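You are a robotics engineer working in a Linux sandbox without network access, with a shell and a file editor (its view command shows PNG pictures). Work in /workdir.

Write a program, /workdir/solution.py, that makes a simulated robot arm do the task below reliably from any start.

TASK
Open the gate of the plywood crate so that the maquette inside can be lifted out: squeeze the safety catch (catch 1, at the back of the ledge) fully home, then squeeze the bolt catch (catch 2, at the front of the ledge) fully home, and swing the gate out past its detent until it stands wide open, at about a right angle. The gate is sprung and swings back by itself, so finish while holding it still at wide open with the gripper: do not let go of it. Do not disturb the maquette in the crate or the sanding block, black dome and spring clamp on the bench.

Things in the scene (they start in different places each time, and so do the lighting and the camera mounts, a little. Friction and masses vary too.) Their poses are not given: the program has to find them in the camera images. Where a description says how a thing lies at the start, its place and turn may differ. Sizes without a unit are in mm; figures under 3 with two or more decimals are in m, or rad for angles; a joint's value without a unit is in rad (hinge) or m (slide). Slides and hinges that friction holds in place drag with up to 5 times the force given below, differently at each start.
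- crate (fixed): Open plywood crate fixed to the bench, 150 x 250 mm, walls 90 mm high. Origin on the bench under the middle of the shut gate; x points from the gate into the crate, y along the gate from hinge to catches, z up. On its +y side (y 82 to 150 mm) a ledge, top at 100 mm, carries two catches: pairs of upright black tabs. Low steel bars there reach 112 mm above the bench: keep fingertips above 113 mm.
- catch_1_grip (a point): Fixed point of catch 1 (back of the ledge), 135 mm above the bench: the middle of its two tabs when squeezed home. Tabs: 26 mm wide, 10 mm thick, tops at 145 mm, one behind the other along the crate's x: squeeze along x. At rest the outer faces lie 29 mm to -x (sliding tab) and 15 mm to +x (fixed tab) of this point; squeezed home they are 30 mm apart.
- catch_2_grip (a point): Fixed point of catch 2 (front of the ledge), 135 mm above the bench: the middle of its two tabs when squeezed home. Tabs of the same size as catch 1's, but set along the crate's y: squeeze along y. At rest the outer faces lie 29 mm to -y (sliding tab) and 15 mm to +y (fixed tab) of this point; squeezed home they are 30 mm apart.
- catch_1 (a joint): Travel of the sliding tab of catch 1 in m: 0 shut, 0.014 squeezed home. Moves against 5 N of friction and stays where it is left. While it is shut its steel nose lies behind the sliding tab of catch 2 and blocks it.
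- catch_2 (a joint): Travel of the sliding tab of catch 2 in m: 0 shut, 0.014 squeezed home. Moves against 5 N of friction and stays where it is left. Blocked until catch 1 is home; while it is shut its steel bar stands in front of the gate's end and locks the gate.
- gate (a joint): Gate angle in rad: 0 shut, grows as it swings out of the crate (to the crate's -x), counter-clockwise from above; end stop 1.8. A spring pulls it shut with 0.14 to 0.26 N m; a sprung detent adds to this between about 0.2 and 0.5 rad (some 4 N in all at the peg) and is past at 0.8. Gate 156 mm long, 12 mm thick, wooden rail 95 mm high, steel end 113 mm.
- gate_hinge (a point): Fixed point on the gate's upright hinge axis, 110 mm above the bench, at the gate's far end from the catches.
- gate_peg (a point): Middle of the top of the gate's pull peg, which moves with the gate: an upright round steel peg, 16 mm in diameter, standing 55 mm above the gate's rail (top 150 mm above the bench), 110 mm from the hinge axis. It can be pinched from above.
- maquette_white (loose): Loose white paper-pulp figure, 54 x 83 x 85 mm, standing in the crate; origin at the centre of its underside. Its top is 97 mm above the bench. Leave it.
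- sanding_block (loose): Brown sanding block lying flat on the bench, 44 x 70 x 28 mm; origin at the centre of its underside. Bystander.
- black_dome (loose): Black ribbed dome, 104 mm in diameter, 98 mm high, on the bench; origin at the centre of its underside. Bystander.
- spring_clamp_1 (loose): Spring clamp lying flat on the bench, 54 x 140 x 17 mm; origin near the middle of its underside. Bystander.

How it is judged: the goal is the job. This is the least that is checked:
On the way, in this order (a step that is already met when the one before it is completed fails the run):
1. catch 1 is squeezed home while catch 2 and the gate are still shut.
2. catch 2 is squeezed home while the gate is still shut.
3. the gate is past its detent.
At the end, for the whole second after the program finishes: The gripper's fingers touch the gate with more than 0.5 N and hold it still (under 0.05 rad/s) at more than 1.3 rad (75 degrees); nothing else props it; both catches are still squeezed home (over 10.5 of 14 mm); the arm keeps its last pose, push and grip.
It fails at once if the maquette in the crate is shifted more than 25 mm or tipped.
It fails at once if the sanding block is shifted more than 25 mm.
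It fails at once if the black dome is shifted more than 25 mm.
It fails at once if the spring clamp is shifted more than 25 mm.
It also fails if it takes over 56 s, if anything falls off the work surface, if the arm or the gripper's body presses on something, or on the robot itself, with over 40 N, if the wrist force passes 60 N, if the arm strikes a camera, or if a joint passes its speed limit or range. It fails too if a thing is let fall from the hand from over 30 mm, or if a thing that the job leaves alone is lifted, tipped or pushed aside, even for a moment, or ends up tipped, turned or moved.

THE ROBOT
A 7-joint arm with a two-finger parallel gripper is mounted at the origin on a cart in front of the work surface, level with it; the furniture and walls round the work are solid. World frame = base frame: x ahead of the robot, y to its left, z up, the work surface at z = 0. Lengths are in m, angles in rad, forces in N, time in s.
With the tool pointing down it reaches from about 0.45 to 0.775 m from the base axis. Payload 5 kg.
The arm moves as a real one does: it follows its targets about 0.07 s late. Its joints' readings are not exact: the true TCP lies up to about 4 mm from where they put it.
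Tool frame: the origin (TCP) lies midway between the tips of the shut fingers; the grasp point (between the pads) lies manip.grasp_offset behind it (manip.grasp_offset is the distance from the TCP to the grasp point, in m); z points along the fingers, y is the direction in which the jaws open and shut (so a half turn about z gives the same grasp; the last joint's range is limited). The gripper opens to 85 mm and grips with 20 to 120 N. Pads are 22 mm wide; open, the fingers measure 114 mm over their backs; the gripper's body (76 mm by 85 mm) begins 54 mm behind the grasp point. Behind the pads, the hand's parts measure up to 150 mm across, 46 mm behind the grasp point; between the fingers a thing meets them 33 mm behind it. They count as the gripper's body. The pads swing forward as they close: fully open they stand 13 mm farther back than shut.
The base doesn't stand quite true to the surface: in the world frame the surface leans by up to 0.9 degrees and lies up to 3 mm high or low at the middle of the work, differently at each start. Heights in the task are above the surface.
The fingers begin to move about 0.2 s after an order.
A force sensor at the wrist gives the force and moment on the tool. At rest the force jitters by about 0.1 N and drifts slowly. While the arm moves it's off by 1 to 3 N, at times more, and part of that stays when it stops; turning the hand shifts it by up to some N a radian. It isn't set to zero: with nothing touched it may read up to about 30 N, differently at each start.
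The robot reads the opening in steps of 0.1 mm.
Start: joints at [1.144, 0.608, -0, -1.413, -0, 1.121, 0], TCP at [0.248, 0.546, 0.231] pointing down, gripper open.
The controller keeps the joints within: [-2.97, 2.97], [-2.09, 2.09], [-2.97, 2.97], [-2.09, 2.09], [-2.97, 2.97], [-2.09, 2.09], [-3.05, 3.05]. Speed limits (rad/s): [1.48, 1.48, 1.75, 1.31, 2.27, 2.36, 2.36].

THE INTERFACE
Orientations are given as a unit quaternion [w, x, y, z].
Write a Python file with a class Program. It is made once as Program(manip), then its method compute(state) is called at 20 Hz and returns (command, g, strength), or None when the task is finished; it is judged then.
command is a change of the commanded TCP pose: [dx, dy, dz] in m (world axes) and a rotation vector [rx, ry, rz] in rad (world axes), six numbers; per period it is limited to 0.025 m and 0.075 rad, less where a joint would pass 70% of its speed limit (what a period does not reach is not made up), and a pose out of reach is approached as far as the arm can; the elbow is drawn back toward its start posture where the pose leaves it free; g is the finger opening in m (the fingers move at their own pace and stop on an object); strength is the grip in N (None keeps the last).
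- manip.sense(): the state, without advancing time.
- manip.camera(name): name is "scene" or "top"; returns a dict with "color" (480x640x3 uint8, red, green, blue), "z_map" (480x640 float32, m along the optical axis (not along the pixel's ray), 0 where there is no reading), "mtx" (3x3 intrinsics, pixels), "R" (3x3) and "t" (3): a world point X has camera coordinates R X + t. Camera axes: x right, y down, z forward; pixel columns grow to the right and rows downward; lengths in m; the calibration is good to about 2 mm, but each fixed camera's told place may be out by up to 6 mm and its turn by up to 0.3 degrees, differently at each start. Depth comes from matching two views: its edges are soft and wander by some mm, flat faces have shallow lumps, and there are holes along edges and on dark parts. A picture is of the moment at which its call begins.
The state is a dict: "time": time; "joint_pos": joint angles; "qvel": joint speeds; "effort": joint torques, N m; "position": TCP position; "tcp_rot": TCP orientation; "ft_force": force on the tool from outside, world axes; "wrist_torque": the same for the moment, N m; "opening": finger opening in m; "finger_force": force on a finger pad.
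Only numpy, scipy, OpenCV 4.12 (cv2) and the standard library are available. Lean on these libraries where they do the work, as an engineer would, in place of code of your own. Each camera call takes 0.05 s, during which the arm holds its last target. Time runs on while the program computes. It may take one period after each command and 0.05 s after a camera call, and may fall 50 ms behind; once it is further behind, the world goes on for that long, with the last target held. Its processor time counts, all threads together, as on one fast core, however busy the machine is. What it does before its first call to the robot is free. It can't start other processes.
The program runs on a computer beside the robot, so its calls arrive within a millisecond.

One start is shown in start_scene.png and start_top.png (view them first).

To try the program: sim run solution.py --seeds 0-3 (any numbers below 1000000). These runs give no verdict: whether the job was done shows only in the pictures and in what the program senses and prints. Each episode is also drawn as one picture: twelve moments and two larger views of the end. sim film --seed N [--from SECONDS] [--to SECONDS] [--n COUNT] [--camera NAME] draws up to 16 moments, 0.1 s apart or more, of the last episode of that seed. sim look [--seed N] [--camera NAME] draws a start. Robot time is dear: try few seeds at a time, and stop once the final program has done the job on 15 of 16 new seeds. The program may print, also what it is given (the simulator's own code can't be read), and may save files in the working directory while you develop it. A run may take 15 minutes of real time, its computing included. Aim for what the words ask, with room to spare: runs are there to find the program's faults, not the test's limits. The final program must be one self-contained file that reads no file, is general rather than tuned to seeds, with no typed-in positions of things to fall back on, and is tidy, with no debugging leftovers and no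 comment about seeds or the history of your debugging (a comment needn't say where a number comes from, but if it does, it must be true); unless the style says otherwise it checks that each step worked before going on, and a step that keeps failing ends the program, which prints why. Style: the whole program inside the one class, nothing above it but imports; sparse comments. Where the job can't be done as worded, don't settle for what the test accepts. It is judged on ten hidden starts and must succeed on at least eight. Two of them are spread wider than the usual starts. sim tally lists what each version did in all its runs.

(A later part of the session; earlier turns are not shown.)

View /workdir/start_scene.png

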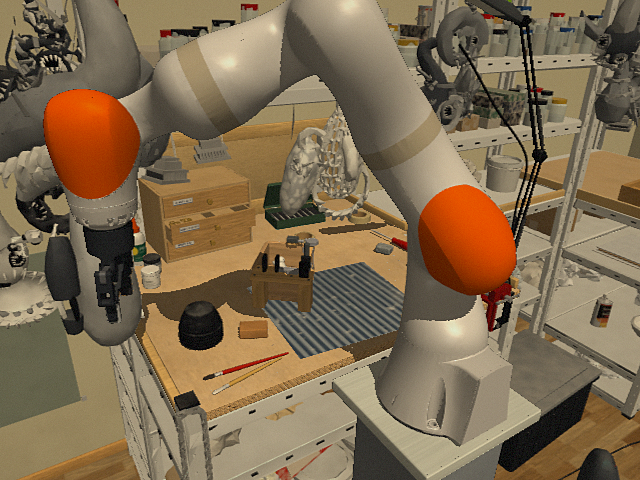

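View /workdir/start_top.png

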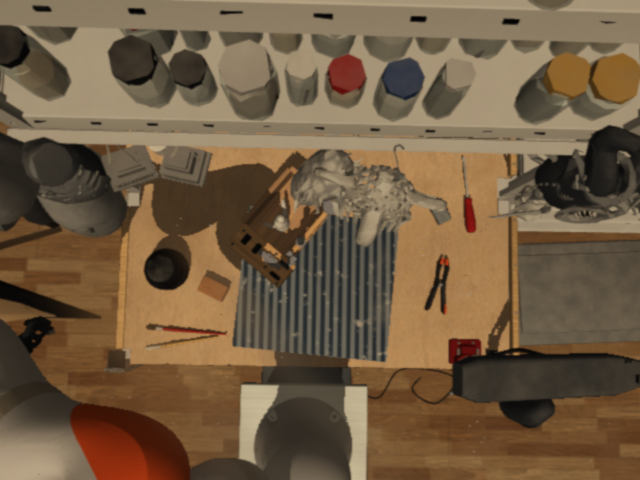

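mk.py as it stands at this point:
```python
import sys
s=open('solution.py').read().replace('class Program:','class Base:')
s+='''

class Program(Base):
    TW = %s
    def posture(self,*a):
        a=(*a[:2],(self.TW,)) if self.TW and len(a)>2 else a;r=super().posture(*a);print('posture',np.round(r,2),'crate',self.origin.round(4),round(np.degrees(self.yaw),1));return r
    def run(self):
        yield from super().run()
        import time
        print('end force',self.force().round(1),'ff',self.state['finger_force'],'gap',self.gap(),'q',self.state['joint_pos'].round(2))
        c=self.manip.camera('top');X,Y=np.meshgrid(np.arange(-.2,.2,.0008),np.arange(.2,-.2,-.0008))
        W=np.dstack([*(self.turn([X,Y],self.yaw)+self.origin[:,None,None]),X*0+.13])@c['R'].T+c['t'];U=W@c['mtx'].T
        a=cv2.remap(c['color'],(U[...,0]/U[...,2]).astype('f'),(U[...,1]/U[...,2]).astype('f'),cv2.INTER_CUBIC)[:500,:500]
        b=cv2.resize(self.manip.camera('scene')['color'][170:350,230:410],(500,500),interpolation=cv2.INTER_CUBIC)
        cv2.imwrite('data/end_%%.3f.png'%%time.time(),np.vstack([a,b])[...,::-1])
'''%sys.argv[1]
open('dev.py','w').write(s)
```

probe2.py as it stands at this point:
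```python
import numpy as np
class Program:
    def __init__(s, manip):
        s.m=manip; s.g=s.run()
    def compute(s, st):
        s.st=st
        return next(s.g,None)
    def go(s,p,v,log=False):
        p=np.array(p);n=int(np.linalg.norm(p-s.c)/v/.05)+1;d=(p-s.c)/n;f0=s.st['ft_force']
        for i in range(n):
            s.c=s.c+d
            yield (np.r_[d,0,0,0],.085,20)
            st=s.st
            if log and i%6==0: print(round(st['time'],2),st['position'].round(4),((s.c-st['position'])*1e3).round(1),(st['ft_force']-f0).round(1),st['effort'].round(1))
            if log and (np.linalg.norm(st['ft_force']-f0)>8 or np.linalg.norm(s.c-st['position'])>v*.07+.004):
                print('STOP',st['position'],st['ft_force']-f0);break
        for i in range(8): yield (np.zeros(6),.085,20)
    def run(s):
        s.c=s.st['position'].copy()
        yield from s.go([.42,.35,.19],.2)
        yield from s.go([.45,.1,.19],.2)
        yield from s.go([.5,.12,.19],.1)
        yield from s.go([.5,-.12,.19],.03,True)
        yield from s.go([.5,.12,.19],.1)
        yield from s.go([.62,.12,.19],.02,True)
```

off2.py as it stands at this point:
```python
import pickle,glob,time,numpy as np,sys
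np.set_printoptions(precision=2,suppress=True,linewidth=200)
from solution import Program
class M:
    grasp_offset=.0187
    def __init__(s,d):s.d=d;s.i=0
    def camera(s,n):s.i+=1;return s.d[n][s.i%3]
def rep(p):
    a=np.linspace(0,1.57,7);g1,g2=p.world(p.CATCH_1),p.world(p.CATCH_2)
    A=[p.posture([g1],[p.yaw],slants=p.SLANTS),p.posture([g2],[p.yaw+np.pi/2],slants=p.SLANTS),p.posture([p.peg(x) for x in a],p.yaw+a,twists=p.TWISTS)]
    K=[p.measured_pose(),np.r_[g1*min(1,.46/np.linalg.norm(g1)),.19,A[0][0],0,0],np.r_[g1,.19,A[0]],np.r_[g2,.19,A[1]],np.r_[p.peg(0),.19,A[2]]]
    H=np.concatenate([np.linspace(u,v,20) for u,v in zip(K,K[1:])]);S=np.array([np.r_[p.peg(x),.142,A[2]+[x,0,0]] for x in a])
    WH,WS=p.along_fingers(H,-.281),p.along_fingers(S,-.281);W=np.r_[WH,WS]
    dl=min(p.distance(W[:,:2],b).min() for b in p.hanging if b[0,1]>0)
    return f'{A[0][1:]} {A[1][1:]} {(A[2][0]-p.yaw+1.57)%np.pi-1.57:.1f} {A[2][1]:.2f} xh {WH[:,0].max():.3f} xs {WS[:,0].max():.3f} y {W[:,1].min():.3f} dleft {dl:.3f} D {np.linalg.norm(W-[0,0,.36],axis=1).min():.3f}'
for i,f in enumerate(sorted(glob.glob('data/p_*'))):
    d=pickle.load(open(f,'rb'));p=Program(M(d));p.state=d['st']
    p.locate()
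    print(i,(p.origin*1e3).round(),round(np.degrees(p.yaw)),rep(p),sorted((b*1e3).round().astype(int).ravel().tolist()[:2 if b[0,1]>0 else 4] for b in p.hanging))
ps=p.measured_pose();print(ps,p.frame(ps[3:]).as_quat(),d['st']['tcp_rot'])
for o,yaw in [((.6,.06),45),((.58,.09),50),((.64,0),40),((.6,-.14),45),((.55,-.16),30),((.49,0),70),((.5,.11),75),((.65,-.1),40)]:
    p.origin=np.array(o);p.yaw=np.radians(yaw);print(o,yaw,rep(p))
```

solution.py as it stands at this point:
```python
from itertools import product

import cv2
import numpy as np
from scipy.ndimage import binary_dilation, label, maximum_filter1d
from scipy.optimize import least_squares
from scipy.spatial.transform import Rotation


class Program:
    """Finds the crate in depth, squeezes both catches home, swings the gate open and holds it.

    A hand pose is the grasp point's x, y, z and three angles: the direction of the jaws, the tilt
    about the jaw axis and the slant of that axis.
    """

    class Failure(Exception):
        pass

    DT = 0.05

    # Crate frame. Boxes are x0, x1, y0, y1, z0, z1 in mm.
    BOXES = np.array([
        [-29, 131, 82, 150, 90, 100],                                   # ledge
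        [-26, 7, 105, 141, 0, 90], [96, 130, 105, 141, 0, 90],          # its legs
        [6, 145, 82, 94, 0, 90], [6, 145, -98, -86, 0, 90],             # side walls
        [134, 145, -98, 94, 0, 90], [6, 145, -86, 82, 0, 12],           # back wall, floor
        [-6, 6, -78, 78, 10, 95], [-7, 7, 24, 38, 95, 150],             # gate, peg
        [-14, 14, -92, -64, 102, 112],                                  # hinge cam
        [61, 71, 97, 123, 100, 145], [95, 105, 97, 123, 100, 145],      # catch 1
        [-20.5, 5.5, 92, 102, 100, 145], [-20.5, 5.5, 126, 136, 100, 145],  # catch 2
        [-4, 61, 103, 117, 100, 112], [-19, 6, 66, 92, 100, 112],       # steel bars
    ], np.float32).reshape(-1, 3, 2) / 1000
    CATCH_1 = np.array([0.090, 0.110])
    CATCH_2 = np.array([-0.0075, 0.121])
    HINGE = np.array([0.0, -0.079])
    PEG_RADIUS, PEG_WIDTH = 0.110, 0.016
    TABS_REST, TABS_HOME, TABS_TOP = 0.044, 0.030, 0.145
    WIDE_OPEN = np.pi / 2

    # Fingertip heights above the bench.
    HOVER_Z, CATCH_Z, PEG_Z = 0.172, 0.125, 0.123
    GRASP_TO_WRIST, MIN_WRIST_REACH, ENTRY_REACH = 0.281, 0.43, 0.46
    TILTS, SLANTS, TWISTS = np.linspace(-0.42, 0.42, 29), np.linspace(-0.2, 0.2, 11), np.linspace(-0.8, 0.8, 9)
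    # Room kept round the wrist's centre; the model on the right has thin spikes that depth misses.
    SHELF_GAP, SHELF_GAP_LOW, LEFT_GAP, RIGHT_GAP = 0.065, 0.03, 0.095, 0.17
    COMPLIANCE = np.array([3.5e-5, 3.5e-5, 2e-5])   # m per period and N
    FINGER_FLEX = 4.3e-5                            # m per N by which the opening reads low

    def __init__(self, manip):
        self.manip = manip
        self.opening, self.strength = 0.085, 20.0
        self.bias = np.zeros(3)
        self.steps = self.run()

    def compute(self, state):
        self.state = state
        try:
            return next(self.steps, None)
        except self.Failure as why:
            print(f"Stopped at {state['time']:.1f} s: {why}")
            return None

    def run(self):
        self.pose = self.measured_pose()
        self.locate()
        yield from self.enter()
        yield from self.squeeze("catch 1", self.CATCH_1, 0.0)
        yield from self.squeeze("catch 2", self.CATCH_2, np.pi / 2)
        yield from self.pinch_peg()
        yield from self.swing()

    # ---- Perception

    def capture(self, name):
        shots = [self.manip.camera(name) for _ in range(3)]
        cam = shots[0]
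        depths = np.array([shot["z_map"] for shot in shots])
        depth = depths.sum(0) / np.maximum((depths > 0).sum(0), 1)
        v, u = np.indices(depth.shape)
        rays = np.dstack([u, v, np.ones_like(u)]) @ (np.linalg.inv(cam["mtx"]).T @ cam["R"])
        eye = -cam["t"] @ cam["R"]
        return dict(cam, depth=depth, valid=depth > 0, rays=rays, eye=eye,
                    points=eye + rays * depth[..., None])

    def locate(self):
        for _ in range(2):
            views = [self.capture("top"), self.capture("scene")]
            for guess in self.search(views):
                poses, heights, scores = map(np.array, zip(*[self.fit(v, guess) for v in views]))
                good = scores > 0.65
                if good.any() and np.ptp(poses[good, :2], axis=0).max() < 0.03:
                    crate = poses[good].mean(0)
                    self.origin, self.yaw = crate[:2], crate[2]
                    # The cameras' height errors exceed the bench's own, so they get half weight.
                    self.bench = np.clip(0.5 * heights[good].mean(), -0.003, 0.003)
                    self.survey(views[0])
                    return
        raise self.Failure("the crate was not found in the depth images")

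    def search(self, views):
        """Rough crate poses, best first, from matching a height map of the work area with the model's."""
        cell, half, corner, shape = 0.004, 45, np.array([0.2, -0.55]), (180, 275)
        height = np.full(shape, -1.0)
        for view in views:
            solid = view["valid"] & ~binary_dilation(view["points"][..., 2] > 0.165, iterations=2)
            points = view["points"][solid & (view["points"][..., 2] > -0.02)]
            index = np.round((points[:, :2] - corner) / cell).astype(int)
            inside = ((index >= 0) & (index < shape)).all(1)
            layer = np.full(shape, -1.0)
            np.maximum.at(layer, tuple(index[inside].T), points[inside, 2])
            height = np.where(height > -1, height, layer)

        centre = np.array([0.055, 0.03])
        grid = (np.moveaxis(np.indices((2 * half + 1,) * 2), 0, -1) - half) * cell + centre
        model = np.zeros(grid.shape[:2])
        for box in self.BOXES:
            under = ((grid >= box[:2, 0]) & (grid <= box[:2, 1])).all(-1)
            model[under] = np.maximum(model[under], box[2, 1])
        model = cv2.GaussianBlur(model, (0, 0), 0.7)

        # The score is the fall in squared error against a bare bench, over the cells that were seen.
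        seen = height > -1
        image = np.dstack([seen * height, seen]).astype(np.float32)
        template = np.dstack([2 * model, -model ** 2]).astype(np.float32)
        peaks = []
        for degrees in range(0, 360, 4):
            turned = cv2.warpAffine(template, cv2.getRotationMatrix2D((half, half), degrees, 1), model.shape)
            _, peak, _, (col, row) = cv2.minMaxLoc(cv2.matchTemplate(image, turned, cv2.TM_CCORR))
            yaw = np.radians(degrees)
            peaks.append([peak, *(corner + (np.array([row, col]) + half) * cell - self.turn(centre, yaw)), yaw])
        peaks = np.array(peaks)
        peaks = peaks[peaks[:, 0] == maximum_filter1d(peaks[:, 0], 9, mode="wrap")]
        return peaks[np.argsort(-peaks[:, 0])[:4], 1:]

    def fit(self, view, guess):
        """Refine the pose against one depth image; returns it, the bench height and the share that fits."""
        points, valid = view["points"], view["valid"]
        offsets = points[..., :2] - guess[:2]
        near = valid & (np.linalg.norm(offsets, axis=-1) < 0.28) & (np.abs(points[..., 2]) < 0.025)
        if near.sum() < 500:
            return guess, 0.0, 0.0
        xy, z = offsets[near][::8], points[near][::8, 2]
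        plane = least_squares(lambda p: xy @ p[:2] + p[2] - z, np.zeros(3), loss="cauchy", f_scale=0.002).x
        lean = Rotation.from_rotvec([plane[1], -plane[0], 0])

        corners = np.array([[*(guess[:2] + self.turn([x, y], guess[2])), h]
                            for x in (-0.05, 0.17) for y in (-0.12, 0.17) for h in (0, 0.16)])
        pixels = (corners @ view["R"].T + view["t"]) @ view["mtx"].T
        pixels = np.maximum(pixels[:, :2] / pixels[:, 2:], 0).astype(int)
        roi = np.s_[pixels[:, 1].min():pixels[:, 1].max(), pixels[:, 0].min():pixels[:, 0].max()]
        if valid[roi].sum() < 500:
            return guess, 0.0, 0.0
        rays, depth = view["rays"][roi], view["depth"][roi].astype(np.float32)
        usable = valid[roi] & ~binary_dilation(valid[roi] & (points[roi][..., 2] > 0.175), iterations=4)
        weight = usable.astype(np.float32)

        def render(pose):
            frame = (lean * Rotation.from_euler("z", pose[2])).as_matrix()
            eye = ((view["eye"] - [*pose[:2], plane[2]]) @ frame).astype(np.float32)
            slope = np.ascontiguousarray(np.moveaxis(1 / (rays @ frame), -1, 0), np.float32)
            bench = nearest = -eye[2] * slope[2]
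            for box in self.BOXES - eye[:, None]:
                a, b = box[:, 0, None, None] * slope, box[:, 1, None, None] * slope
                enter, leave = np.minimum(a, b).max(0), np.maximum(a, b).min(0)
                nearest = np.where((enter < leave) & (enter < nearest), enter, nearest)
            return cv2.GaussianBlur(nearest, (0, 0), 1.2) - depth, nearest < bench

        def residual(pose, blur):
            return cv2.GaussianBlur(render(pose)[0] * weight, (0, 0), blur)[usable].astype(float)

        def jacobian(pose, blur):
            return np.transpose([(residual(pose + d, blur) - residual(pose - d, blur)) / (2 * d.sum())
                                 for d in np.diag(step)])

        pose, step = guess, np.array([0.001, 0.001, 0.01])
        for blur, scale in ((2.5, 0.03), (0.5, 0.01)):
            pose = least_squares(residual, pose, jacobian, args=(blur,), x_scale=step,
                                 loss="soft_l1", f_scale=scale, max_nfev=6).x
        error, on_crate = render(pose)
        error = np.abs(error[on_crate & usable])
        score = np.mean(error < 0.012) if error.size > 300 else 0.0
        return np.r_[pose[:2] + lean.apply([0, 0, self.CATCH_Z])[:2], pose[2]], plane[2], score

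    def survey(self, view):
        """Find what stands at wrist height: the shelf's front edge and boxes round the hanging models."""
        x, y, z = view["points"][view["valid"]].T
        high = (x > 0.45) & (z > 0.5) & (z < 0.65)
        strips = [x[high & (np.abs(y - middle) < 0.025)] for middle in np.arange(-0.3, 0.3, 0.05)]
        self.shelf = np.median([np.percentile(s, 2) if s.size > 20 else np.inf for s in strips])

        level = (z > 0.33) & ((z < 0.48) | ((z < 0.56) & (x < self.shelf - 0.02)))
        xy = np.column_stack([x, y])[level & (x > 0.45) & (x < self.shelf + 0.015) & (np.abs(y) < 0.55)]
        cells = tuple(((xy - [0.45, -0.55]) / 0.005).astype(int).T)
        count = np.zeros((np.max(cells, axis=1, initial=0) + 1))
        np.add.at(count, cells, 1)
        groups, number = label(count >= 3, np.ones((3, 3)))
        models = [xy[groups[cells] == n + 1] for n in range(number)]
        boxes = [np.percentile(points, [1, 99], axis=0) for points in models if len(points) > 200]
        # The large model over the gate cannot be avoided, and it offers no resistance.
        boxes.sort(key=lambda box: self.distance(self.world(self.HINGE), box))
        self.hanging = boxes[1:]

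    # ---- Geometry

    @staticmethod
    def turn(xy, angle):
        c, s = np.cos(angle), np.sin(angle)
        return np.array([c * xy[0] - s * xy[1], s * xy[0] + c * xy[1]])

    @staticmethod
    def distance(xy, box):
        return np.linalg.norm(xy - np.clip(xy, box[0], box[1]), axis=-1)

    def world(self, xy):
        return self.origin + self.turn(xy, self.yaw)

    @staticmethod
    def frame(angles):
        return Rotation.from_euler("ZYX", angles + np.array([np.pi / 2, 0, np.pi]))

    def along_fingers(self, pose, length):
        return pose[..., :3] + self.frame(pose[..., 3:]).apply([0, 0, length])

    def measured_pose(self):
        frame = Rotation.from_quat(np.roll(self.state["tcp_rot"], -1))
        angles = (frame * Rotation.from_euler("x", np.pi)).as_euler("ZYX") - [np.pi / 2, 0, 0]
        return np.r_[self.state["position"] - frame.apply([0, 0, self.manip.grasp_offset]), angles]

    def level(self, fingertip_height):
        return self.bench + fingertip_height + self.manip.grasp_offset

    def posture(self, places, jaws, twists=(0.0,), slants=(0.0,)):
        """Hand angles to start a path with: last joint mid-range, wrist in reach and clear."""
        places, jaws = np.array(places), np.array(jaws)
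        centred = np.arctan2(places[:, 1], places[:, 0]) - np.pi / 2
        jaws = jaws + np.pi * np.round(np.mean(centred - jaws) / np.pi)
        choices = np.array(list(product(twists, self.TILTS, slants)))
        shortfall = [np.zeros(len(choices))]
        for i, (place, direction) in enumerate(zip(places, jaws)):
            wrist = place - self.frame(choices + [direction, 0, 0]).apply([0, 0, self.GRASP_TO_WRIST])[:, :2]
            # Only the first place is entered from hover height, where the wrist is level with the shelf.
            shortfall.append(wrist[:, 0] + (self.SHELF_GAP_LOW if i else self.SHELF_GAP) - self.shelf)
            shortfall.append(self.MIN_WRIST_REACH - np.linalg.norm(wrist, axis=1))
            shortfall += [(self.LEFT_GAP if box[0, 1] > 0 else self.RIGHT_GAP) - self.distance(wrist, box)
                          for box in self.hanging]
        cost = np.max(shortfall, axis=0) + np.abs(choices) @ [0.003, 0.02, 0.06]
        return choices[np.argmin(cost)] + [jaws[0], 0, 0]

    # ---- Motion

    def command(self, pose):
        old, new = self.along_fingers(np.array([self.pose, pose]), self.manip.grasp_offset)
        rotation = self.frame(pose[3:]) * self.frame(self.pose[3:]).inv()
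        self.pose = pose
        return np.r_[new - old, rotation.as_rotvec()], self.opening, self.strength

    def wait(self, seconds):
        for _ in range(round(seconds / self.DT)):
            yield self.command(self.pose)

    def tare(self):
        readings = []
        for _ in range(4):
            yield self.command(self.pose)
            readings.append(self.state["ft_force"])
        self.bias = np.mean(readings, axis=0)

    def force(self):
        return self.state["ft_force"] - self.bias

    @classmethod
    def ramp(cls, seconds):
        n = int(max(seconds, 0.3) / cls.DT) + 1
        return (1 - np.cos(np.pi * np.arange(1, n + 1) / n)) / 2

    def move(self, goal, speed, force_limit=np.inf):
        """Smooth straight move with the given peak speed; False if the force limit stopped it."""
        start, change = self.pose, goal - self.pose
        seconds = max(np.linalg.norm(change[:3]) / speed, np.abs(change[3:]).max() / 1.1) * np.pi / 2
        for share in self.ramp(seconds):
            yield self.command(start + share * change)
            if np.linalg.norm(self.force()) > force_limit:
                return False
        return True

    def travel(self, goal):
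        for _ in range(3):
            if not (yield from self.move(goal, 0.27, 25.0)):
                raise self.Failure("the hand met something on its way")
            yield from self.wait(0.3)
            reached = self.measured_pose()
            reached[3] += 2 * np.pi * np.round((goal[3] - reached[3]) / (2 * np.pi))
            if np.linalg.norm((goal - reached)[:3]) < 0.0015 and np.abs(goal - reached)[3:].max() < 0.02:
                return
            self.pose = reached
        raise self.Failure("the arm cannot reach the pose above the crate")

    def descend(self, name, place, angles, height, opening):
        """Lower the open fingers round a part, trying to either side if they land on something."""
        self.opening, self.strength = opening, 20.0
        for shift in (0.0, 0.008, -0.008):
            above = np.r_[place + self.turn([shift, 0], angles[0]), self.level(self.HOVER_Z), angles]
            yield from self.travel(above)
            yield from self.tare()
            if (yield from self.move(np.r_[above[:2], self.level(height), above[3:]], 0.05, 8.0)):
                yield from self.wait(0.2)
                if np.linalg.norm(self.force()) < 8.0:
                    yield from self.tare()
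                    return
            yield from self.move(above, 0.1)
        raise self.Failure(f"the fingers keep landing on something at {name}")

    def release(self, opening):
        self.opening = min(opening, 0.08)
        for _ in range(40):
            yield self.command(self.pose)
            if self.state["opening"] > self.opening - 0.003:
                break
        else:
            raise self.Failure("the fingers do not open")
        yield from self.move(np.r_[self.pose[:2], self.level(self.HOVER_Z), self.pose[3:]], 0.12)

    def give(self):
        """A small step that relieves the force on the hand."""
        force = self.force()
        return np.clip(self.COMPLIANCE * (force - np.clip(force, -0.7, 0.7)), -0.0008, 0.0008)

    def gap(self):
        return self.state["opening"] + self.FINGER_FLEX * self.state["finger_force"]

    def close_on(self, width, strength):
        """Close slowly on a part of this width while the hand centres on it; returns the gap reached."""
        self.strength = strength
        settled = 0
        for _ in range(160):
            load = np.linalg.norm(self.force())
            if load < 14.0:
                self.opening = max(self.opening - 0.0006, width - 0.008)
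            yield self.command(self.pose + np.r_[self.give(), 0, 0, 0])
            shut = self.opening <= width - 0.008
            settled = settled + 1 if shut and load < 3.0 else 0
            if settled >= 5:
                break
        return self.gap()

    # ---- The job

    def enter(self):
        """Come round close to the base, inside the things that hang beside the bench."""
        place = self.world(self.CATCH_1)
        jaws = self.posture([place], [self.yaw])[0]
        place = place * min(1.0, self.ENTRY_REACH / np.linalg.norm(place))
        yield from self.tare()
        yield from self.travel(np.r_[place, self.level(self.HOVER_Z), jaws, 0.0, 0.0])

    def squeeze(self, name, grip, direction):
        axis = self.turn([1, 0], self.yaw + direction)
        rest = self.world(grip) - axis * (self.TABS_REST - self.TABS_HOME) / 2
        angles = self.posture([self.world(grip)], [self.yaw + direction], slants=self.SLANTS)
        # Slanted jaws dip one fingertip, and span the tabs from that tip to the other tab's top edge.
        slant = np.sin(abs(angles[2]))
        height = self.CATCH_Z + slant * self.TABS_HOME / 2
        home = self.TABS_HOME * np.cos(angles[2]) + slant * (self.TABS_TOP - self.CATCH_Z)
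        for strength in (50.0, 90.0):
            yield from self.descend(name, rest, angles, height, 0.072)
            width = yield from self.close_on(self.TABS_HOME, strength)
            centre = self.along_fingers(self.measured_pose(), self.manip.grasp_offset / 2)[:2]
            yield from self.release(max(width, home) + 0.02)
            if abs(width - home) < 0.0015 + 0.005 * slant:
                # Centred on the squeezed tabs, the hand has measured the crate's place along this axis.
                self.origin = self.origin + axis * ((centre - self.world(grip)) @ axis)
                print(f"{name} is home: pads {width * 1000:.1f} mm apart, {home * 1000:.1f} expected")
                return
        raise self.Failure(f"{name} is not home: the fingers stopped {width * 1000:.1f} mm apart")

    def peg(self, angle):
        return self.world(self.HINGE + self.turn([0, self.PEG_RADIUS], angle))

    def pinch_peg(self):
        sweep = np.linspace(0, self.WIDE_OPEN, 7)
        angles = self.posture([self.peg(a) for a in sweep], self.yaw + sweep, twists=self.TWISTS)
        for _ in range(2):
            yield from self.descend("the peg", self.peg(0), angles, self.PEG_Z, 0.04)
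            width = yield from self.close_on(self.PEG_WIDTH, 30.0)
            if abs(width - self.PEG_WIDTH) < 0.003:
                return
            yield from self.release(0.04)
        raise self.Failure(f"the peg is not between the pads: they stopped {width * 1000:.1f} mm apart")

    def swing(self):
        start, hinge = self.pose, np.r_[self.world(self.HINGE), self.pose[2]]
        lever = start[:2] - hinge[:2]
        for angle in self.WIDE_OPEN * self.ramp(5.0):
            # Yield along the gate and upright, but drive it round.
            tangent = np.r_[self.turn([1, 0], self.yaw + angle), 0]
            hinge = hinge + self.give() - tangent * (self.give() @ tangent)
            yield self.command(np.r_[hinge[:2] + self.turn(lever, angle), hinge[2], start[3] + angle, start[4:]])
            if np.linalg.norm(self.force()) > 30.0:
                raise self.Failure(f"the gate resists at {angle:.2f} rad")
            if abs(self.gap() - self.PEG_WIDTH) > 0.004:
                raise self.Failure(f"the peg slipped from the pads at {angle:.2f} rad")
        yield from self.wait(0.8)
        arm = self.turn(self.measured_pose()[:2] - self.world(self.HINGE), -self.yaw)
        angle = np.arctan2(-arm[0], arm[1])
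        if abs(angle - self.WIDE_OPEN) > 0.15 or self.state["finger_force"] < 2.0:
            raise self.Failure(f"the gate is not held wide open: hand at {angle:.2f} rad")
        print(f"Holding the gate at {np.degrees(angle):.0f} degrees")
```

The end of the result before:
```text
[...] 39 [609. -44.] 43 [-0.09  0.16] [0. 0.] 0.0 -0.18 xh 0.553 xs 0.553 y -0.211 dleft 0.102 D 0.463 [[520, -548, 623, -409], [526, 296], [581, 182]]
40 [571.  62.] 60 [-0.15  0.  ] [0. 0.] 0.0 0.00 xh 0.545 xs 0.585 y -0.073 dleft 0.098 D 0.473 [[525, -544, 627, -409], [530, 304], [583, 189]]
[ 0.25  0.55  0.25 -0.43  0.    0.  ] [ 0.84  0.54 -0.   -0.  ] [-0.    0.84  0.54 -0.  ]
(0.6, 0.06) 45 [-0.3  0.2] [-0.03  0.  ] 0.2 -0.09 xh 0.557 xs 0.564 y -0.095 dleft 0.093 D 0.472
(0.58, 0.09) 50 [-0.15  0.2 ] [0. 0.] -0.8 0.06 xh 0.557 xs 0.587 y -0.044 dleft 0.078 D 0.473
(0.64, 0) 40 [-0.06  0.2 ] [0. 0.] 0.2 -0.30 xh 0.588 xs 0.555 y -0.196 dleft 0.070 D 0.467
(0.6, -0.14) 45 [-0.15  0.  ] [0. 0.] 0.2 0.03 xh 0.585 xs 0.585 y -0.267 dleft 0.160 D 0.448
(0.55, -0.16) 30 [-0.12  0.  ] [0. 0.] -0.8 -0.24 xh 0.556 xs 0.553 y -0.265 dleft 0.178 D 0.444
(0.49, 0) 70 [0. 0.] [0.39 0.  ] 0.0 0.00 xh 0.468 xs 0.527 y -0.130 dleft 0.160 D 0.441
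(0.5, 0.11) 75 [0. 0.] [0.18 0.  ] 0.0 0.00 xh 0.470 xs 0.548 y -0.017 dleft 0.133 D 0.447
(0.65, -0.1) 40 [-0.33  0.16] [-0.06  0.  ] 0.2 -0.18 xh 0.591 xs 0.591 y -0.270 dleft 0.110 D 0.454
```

```bash
cd /workdir; rm -f data/end_*; sed -i 's/def posture(self,\*a):/def posture(self,*a,**k):/; s/a=(\*a\[:2\],(self.TW,)) if self.TW and len(a)>2 else a;r=super().posture(\*a);/r=super().posture(*a,**k);/' mk.py; python3 mk.py 0; sim run dev.py --seeds 100,103,104,212,220,228 | grep -v "printed:\|drawn"
python3 -c "
import cv2,glob,numpy as np
cv2.imwrite('a.png',cv2.resize(np.hstack([cv2.imread(f) for f in sorted(glob.glob('data/end_*'))]),None,fx=.7,fy=.7))"
```

View /workdir/a.png

```text
seed 100: ran (38.04 s, 1.39 s of it while the program computed)
  peaks (forces smoothed over 0.04 s; joint_speed as a share of its limit): {'wrist_N': 15.84, 'joint_speed': 0.52}
    posture [-2.19 -0.18  0.  ] crate [0.5632 0.0316] 54.7
    posture [-2.19 -0.18  0.  ] crate [0.5632 0.0316] 54.7
    catch 1 is home: pads 29.7 mm apart, 30.0 expected
    posture [-0.62  0.    0.  ] crate [0.5684 0.039 ] 54.7
    catch 2 is home: pads 30.4 mm apart, 30.0 expected
    posture [-2.19  0.    0.  ] crate [0.5671 0.0399] 54.7
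    Holding the gate at 91 degrees
    end force [ 1.   0.4 -1.1] ff 29.255387485027313 gap 0.016257981661856175 q [-0.25  0.7   0.12 -1.57 -0.1   0.88 -1.05]
seed 103: ran (39.44 s, 2.59 s of it while the program computed)
  peaks (forces smoothed over 0.04 s; joint_speed as a share of its limit): {'wrist_N': 17.64, 'joint_speed': 0.53}
    posture [-2.23  0.    0.  ] crate [ 0.5513 -0.117 ] 52.2
    posture [-2.23  0.    0.  ] crate [ 0.5513 -0.117 ] 52.2
    catch 1 is home: pads 29.9 mm apart, 30.0 expected
    posture [-0.66  0.    0.  ] crate [ 0.5515 -0.1167] 52.2
    catch 2 is home: pads 30.2 mm apart, 30.0 expected
    posture [-2.03  0.09  0.  ] crate [ 0.5513 -0.1166] 52.2
    Holding the gate at 90 degrees
    end force [-0.2  0.4  0.2] ff 29.568472802639008 gap 0.016271444330513477 q [-0.43  0.75  0.06 -1.48 -0.17  0.92 -1.4 ]
seed 104: ran (39.19 s, 2.54 s of it while the program computed)
  peaks (forces smoothed over 0.04 s; joint_speed as a share of its limit): {'wrist_N': 15.8, 'joint_speed': 0.51}
    posture [-2.31 -0.18  0.  ] crate [0.5616 0.0477] 47.4
    posture [-2.31 -0.21  0.08] crate [0.5616 0.0477] 47.4
    catch 1 is home: pads 30.6 mm apart, 31.5 expected
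    posture [-0.74  0.    0.  ] crate [0.5647 0.0511] 47.4
    catch 2 is home: pads 30.2 mm apart, 30.0 expected
    posture [-2.31  0.    0.  ] crate [0.5653 0.0506] 47.4
    Holding the gate at 90 degrees
    end force [-0.2 -0.4 -1.2] ff 29.56874907016754 gap 0.016271456210017205 q [-0.24  0.67  0.12 -1.65 -0.1   0.83 -0.9 ]
seed 212: stopped at 36.44 s: the arm or the gripper's body pressed on something with over 40 N (arm wrist1 on hung_post_d_c0) (36.44 s, 1.26 s of it while the program computed)
  peaks (forces smoothed over 0.04 s; joint_speed as a share of its limit): {'wrist_N': 16.81, 'joint_speed': 0.51}
    posture [-2.19 -0.21  0.  ] crate [ 0.6422 -0.0692] 54.3
    posture [-2.19 -0.24  0.04] crate [ 0.6422 -0.0692] 54.3
    catch 1 is home: pads 30.1 mm apart, 30.8 expected
    posture [-0.62  0.    0.  ] crate [ 0.6461 -0.0638] 54.3
    catch 2 is home: pads 30.5 mm apart, 30.0 expected
    posture [-2.39 -0.3   0.  ] crate [ 0.6431 -0.0617] 54.3
seed 220: ran (37.88 s, 1.18 s of it while the program computed)
  peaks (forces smoothed over 0.04 s; joint_speed as a share of its limit): {'wrist_N': 17.88, 'joint_speed': 0.46}
    posture [-2.02  0.    0.  ] crate [ 0.5381 -0.0457] 64.5
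    posture [-2.02  0.    0.  ] crate [ 0.5381 -0.0457] 64.5
    catch 1 is home: pads 29.9 mm apart, 30.0 expected
    posture [-0.45  0.03  0.  ] crate [ 0.5393 -0.0432] 64.5
    catch 2 is home: pads 30.4 mm apart, 30.0 expected
    posture [-2.02  0.    0.  ] crate [ 0.5362 -0.0417] 64.5
    Holding the gate at 90 degrees
    end force [-0.5 -0.4  0.3] ff 29.481342136859894 gap 0.016267697711884976 q [-0.39  0.73  0.12 -1.54 -0.1   0.88 -1.36]
seed 228: ran (38.24 s, 1.29 s of it while the program computed)
  peaks (forces smoothed over 0.04 s; joint_speed as a share of its limit): {'wrist_N': 16.68, 'joint_speed': 0.43}
    posture [-2.38 -0.09  0.  ] crate [ 0.6078 -0.0429] 43.5
    posture [-2.38 -0.09  0.16] crate [ 0.6078 -0.0429] 43.5
    catch 1 is home: pads 31.4 mm apart, 32.8 expected
    posture [-0.81  0.    0.  ] crate [ 0.6096 -0.0412] 43.5
    catch 2 is home: pads 30.4 mm apart, 30.0 expected
    posture [-2.18 -0.15  0.  ] crate [ 0.6067 -0.0382] 43.5
    Holding the gate at 90 degrees
    end force [-0.2 -0.4 -1. ] ff 29.36832457780838 gap 0.01626283795684576 q [-0.51  0.75  0.22 -1.52 -0.01  0.85 -1.3 ]
6 run
```

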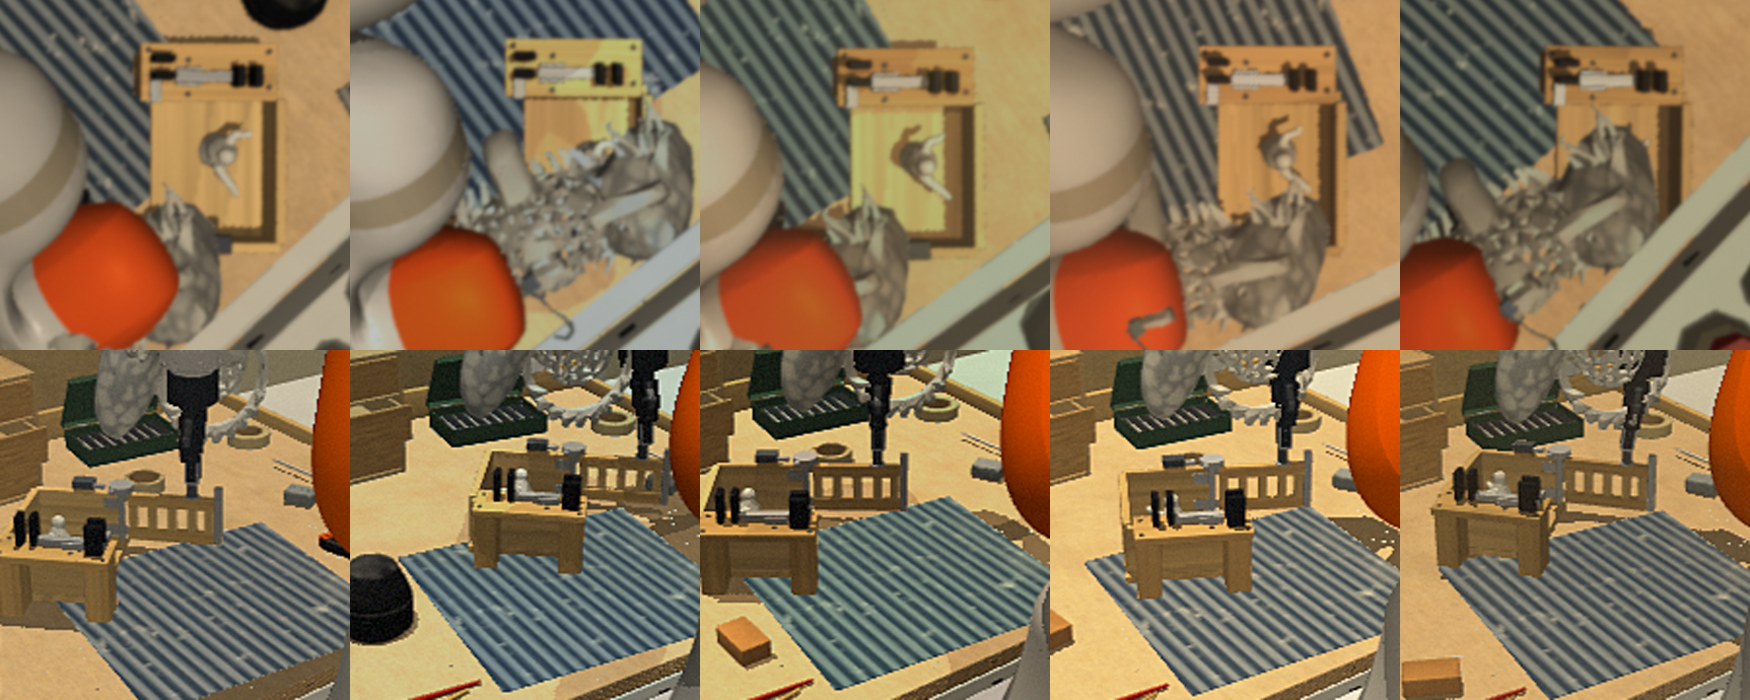

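```bash
cd /workdir; python3 - <<'E'
s=open('probe2.py').read()
s=s[:s.index("        yield from s.go([.42,.35")]+'''        yield from s.go([.45,.1,.19],.25)
        yield from s.go([.5,-.16,.19],.25)
        yield from s.go([.58,-.16,.125],.15)
        yield from s.go([.72,-.16,.125],.025,True)
'''
open('probe2.py','w').write(s)
E
sim run probe2.py --seeds 4 | (head -3; tail -6)
```

```text
seed 4: ran (12.35 s)
  peaks (forces smoothed over 0.04 s; joint_speed as a share of its limit): {'wrist_N': 4.74, 'joint_speed': 0.42}
  printed:
seed 4 drawn, picture: /workdir/pics/film_68_4.png
1 run
```

View /workdir/pics/film_68_4.png

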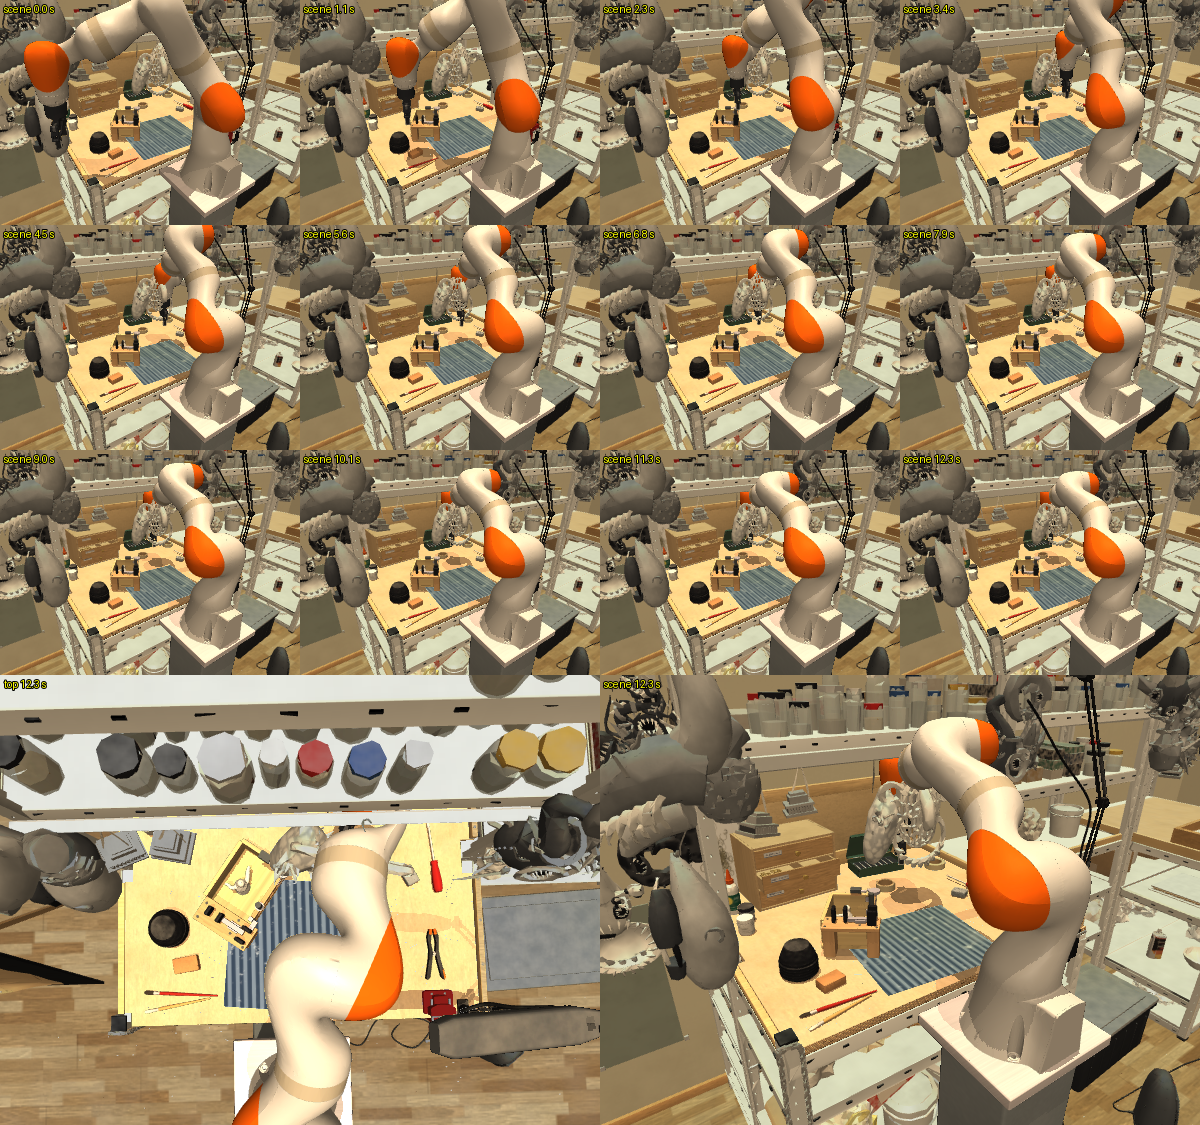

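```bash
cd /workdir; python3 - <<'E'
s=open('solution.py').read()
def rp(a,b):
    global s
    assert a in s,a
    s=s.replace(a,b)
def span(a,b,new):
    global s
    s=s[:s.index(a)]+new+s[s.index(b):]
span("    # Fingertip heights","    COMPLIANCE",'''    # Heights of the TCP above the bench, and how much of a tab the pads then cover.
    HOVER_Z, CATCH_Z, PEG_Z, PAD_OVERLAP = 0.172, 0.122, 0.122, 0.014
    GRASP_TO_WRIST, MIN_WRIST_REACH, ENTRY_REACH = 0.281, 0.43, 0.46
    TILTS = np.linspace(-0.42, 0.42, 29)
    SLANTS = np.linspace(-0.2, 0.2, 11)
    TWISTS = np.linspace(-0.8, 0.8, 9)
    # Room kept round the wrist's centre. Hovering, the wrist is level with the shelf; gripping, it
    # passes under it. It bulges to the right, where the hanging model has spikes that depth misses.
    SHELF_GAP, SHELF_GAP_LOW, LEFT_GAP, RIGHT_GAP = 0.065, -0.04, 0.095, 0.195
''')
rp("TABS_REST, TABS_HOME, TABS_TOP = 0.044, 0.030, 0.145","TABS_REST, TABS_HOME = 0.044, 0.030")
rp("slant * (self.TABS_TOP - self.CATCH_Z)","slant * self.PAD_OVERLAP")
rp("def level(self, fingertip_height):\n        return self.bench + fingertip_height","def level(self, tcp_height):\n        return self.bench + tcp_height")
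rp("level = (z > 0.33)","band = (z > 0.33)");rp("[level & (x","[band & (x")
span("    def posture(","            shortfall.append(self.MIN_WRIST",'''    @staticmethod
    def jaws(place, direction):
        """Of the two equal jaw directions, the one that keeps the last joint nearer mid-range."""
        centred = np.arctan2(place[1], place[0]) - np.pi / 2
        return direction + np.pi * np.round((centred - direction) / np.pi)

    def posture(self, places, jaws, shelf_gap, twists=(0.0,), slants=(0.0,)):
        """Hand angles to start a path with, as upright as keeps the wrist in reach and clear."""
        choices = np.array(list(product(twists, self.TILTS, slants)))
        shortfall = [np.zeros(len(choices))]
        for place, direction in zip(places, jaws):
            wrist = place - self.frame(choices + [direction, 0, 0]).apply([0, 0, self.GRASP_TO_WRIST])[:, :2]
            shortfall.append(wrist[:, 0] + shelf_gap - self.shelf)
''')
rp("jaws = self.posture([place], [self.yaw])[0]","jaws = self.jaws(place, self.yaw)")
rp("        angles = self.posture([self.world(grip)], [self.yaw + direction], slants=self.SLANTS)\n",
   "        jaws = self.jaws(rest, self.yaw + direction)\n        angles = self.posture([self.world(grip)], [jaws], self.SHELF_GAP, slants=self.SLANTS)\n")
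rp("def release(self, opening):","def release(self, opening, angles):")
rp("self.level(self.HOVER_Z), self.pose[3:]], 0.12)","self.level(self.HOVER_Z), angles], 0.12)")
rp("+ 0.02)\n            if abs(width - home)","+ 0.02, angles)\n            if abs(width - home)")
span("        angles = self.posture([self.peg(a)","        raise self.Failure(f\"the peg is not",'''        jaws = self.jaws(self.peg(sweep[3]), self.yaw + sweep[3]) - sweep[3]
        entry = self.posture([self.peg(0)], [jaws], self.SHELF_GAP, twists=self.TWISTS)
        grip = self.posture([self.peg(a) for a in sweep], jaws + sweep, self.SHELF_GAP_LOW, twists=self.TWISTS)
        for _ in range(2):
            yield from self.descend("the peg", self.peg(0), entry, self.PEG_Z, 0.04)
            if not (yield from self.move(np.r_[self.pose[:3], grip], 0.05, 15.0)):
                raise self.Failure("the hand met something while turning round the peg")
            yield from self.wait(0.2)
            yield from self.tare()
            width = yield from self.close_on(self.PEG_WIDTH, 30.0)
            if abs(width - self.PEG_WIDTH) < 0.003:
                return
            yield from self.release(0.04, entry)
''')
rp("np.abs(change[3:]).max() / 1.1) * np.pi / 2","abs(change[3]) / 1.1,\n                      np.abs(change[4:]).max() / 0.6) * np.pi / 2")
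open('solution.py','w').write(s)
s=open('off2.py').read()
a=s.index("    A=[");b=s.index("    K=[")
s=s[:a]+'''    j=p.jaws(p.peg(a[3]),p.yaw+a[3])-a[3]
    A=[p.posture([g1],[p.jaws(g1,p.yaw)],p.SHELF_GAP,slants=p.SLANTS),p.posture([g2],[p.jaws(g2,p.yaw+np.pi/2)],p.SHELF_GAP,slants=p.SLANTS),p.posture([p.peg(0)],[j],p.SHELF_GAP,twists=p.TWISTS),p.posture([p.peg(x) for x in a],j+a,p.SHELF_GAP_LOW,twists=p.TWISTS)]
'''+s[b:].replace("A[2]+[x","A[3]+[x").replace("{(A[2][0]-p.yaw+1.57)%np.pi-1.57:.1f} {A[2][1]:.2f}","{A[2][:2]-[j,0]} {A[3][:2]-[j,0]}").replace(",sorted((b*1e3).round().astype(int).ravel().tolist()[:2 if b[0,1]>0 else 4] for b in p.hanging)","")
open('off2.py','w').write(s)
E
OMP_NUM_THREADS=1 python3 off2.py
```

```text
0 [549.  -7.] 67 [0. 0.] [0. 0.] [0. 0.] [0. 0.] xh 0.520 xs 0.578 y -0.140 dleft 0.125 D 0.450
1 [595. -73.] 41 [-0.15  0.04] [0. 0.] [ 0.   -0.09] [0. 0.] xh 0.558 xs 0.575 y -0.205 dleft 0.096 D 0.459
2 [570.  -4.] 61 [-0.12  0.  ] [0. 0.] [0. 0.] [0. 0.] xh 0.543 xs 0.586 y -0.138 dleft 0.095 D 0.468
3 [613. -74.] 48 [-0.15  0.04] [0. 0.] [ 0.2  -0.15] [0. 0.] xh 0.554 xs 0.598 y -0.208 dleft 0.103 D 0.459
4 [588. -60.] 51 [-0.03  0.  ] [0. 0.] [ 0.   -0.06] [0. 0.] xh 0.553 xs 0.579 y -0.195 dleft 0.099 D 0.461
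5 [530.  57.] 55 [-0.03  0.  ] [0. 0.] [0. 0.] [0. 0.] xh 0.505 xs 0.533 y -0.078 dleft 0.097 D 0.457
6 [600. -80.] 41 [-0.15  0.04] [0. 0.] [ 0.   -0.12] [0. 0.] xh 0.560 xs 0.580 y -0.211 dleft 0.099 D 0.458
7 [ 554. -121.] 35 [-0.09  0.  ] [0. 0.] [0. 0.] [0.2  0.18] xh 0.549 xs 0.572 y -0.213 dleft 0.143 D 0.451
8 [563.  32.] 55 [-0.18  0.  ] [0. 0.] [0. 0.] [0. 0.] xh 0.538 xs 0.564 y -0.104 dleft 0.099 D 0.471
9 [ 551. -116.] 52 [0. 0.] [0. 0.] [0. 0.] [0.   0.21] xh 0.526 xs 0.582 y -0.205 dleft 0.168 D 0.452
10 [562.  48.] 48 [-0.21  0.08] [0. 0.] [0. 0.] [0. 0.] xh 0.540 xs 0.547 y -0.087 dleft 0.095 D 0.472
11 [580. -94.] 55 [0. 0.] [0. 0.] [0. 0.] [0.   0.06] xh 0.555 xs 0.591 y -0.216 dleft 0.147 D 0.456
12 [538. -27.] 63 [0. 0.] [0.03 0.  ] [0. 0.] [0. 0.] xh 0.511 xs 0.559 y -0.161 dleft 0.128 D 0.445
13 [588. -86.] 41 [-0.18  0.  ] [0. 0.] [ 0.   -0.09] [0.   0.06] xh 0.551 xs 0.579 y -0.207 dleft 0.108 D 0.457
14 [602. -28.] 53 [-0.03  0.12] [0. 0.] [ 0.   -0.15] [0. 0.] xh 0.543 xs 0.599 y -0.164 dleft 0.102 D 0.465
15 [ 514. -104.] 37 [0. 0.] [0. 0.] [0. 0.] [0.   0.06] xh 0.520 xs 0.506 y -0.223 dleft 0.157 D 0.449
16 [527. -57.] 55 [0. 0.] [0.06 0.  ] [0. 0.] [0. 0.] xh 0.502 xs 0.528 y -0.193 dleft 0.138 D 0.448
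17 [599.  21.] 55 [-0.36  0.  ] [0. 0.] [ 0.   -0.12] [0. 0.] xh 0.546 xs 0.601 y -0.114 dleft 0.096 D 0.470
18 [ 567. -104.] 49 [0. 0.] [0. 0.] [0. 0.] [0.   0.12] xh 0.544 xs 0.577 y -0.214 dleft 0.155 D 0.454
19 [ 575. -113.] 46 [-0.03  0.  ] [0. 0.] [0. 0.] [0.   0.15] xh 0.554 xs 0.584 y -0.217 dleft 0.153 D 0.453
20 [567. -56.] 40 [0.   0.04] [0. 0.] [0. 0.] [0. 0.] xh 0.555 xs 0.547 y -0.188 dleft 0.106 D 0.462
21 [525.  30.] 66 [0. 0.] [0.09 0.  ] [0. 0.] [0. 0.] xh 0.497 xs 0.552 y -0.103 dleft 0.121 D 0.446
22 [570. -35.] 50 [0.   0.04] [0. 0.] [0. 0.] [0. 0.] xh 0.546 xs 0.561 y -0.170 dleft 0.095 D 0.465
23 [642. -69.] 54 [-0.24  0.04] [0. 0.] [ 0.2  -0.27] [0. 0.] xh 0.549 xs 0.642 y -0.205 dleft 0.096 D 0.458
24 [512.  75.] 64 [0. 0.] [0.06 0.  ] [0. 0.] [0. 0.] xh 0.484 xs 0.534 y -0.059 dleft 0.117 D 0.444
25 [602. -77.] 60 [-0.03  0.  ] [0. 0.] [ 0.   -0.12] [0. 0.] xh 0.546 xs 0.616 y -0.211 dleft 0.124 D 0.458
26 [ 536. -103.] 56 [0. 0.] [0. 0.] [0. 0.] [0.   0.15] xh 0.510 xs 0.563 y -0.203 dleft 0.172 D 0.447
27 [579. -27.] 51 [0.   0.04] [0. 0.] [0. 0.] [0. 0.] xh 0.555 xs 0.572 y -0.162 dleft 0.100 D 0.465
28 [598. -56.] 48 [-0.09  0.  ] [0. 0.] [ 0.   -0.09] [0. 0.] xh 0.558 xs 0.584 y -0.190 dleft 0.100 D 0.461
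29 [617.   8.] 57 [-0.39  0.  ] [0. 0.] [ 0.   -0.15] [0. 0.] xh 0.556 xs 0.624 y -0.127 dleft 0.098 D 0.468
30 [538. -46.] 64 [0. 0.] [0.03 0.  ] [0. 0.] [0. 0.] xh 0.510 xs 0.562 y -0.179 dleft 0.143 D 0.443
31 [641. -38.] 69 [-0.06  0.  ] [0. 0.] [ 0.   -0.24] [ 0.   -0.15] xh 0.555 xs 0.659 y -0.209 dleft 0.100 D 0.462
32 [538. -84.] 50 [0. 0.] [0. 0.] [0. 0.] [0.2  0.03] xh 0.514 xs 0.532 y -0.212 dleft 0.154 D 0.454
33 [557.  18.] 73 [0. 0.] [0. 0.] [0. 0.] [0. 0.] xh 0.527 xs 0.601 y -0.110 dleft 0.118 D 0.455
34 [532.  16.] 62 [0. 0.] [0.03 0.  ] [0. 0.] [0. 0.] xh 0.504 xs 0.549 y -0.118 dleft 0.111 D 0.446
35 [555. -36.] 52 [0. 0.] [0. 0.] [0. 0.] [0. 0.] xh 0.530 xs 0.549 y -0.171 dleft 0.103 D 0.465
36 [532. -17.] 47 [0. 0.] [0. 0.] [0. 0.] [0. 0.] xh 0.514 xs 0.514 y -0.151 dleft 0.098 D 0.457
37 [572. -76.] 48 [0. 0.] [0. 0.] [0. 0.] [0. 0.] xh 0.551 xs 0.556 y -0.211 dleft 0.129 D 0.459
38 [619. -81.] 43 [-0.21  0.12] [0. 0.] [ 0.2  -0.24] [0. 0.] xh 0.545 xs 0.598 y -0.214 dleft 0.104 D 0.457
39 [609. -44.] 43 [-0.09  0.16] [0. 0.] [ 0.   -0.18] [0. 0.] xh 0.553 xs 0.587 y -0.176 dleft 0.102 D 0.463
40 [571.  62.] 60 [-0.15  0.  ] [0. 0.] [0. 0.] [0. 0.] xh 0.545 xs 0.585 y -0.073 dleft 0.098 D 0.473
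[ 0.25  0.55  0.25 -0.43  0.    0.  ] [ 0.84  0.54 -0.   -0.  ] [-0.    0.84  0.54 -0.  ]
(0.6, 0.06) 45 [-0.3  0.2] [-0.03  0.  ] [ 0.2  -0.09] [0. 0.] xh 0.557 xs 0.578 y -0.074 dleft 0.093 D 0.472
(0.58, 0.09) 50 [-0.15  0.2 ] [0. 0.] [-0.8   0.06] [0.   0.09] xh 0.557 xs 0.586 y -0.026 dleft 0.078 D 0.473
(0.64, 0) 40 [-0.06  0.2 ] [0. 0.] [ 0.2 -0.3] [0. 0.] xh 0.588 xs 0.620 y -0.131 dleft 0.070 D 0.467
(0.6, -0.14) 45 [-0.15  0.  ] [0. 0.] [ 0.   -0.12] [0.2  0.27] xh 0.556 xs 0.641 y -0.211 dleft 0.160 D 0.448
(0.55, -0.16) 30 [-0.12  0.  ] [0. 0.] [0. 0.] [0.8  0.27] xh 0.556 xs 0.607 y -0.211 dleft 0.178 D 0.444
(0.49, 0) 70 [0. 0.] [0.39 0.  ] [0. 0.] [0. 0.] xh 0.468 xs 0.527 y -0.130 dleft 0.160 D 0.441
(0.5, 0.11) 75 [0. 0.] [0.18 0.  ] [0. 0.] [0. 0.] xh 0.470 xs 0.548 y -0.017 dleft 0.133 D 0.447
(0.65, -0.1) 40 [-0.33  0.16] [-0.06  0.  ] [ 0.4 -0.3] [0.2  0.09] xh 0.557 xs 0.650 y -0.211 dleft 0.110 D 0.454
```

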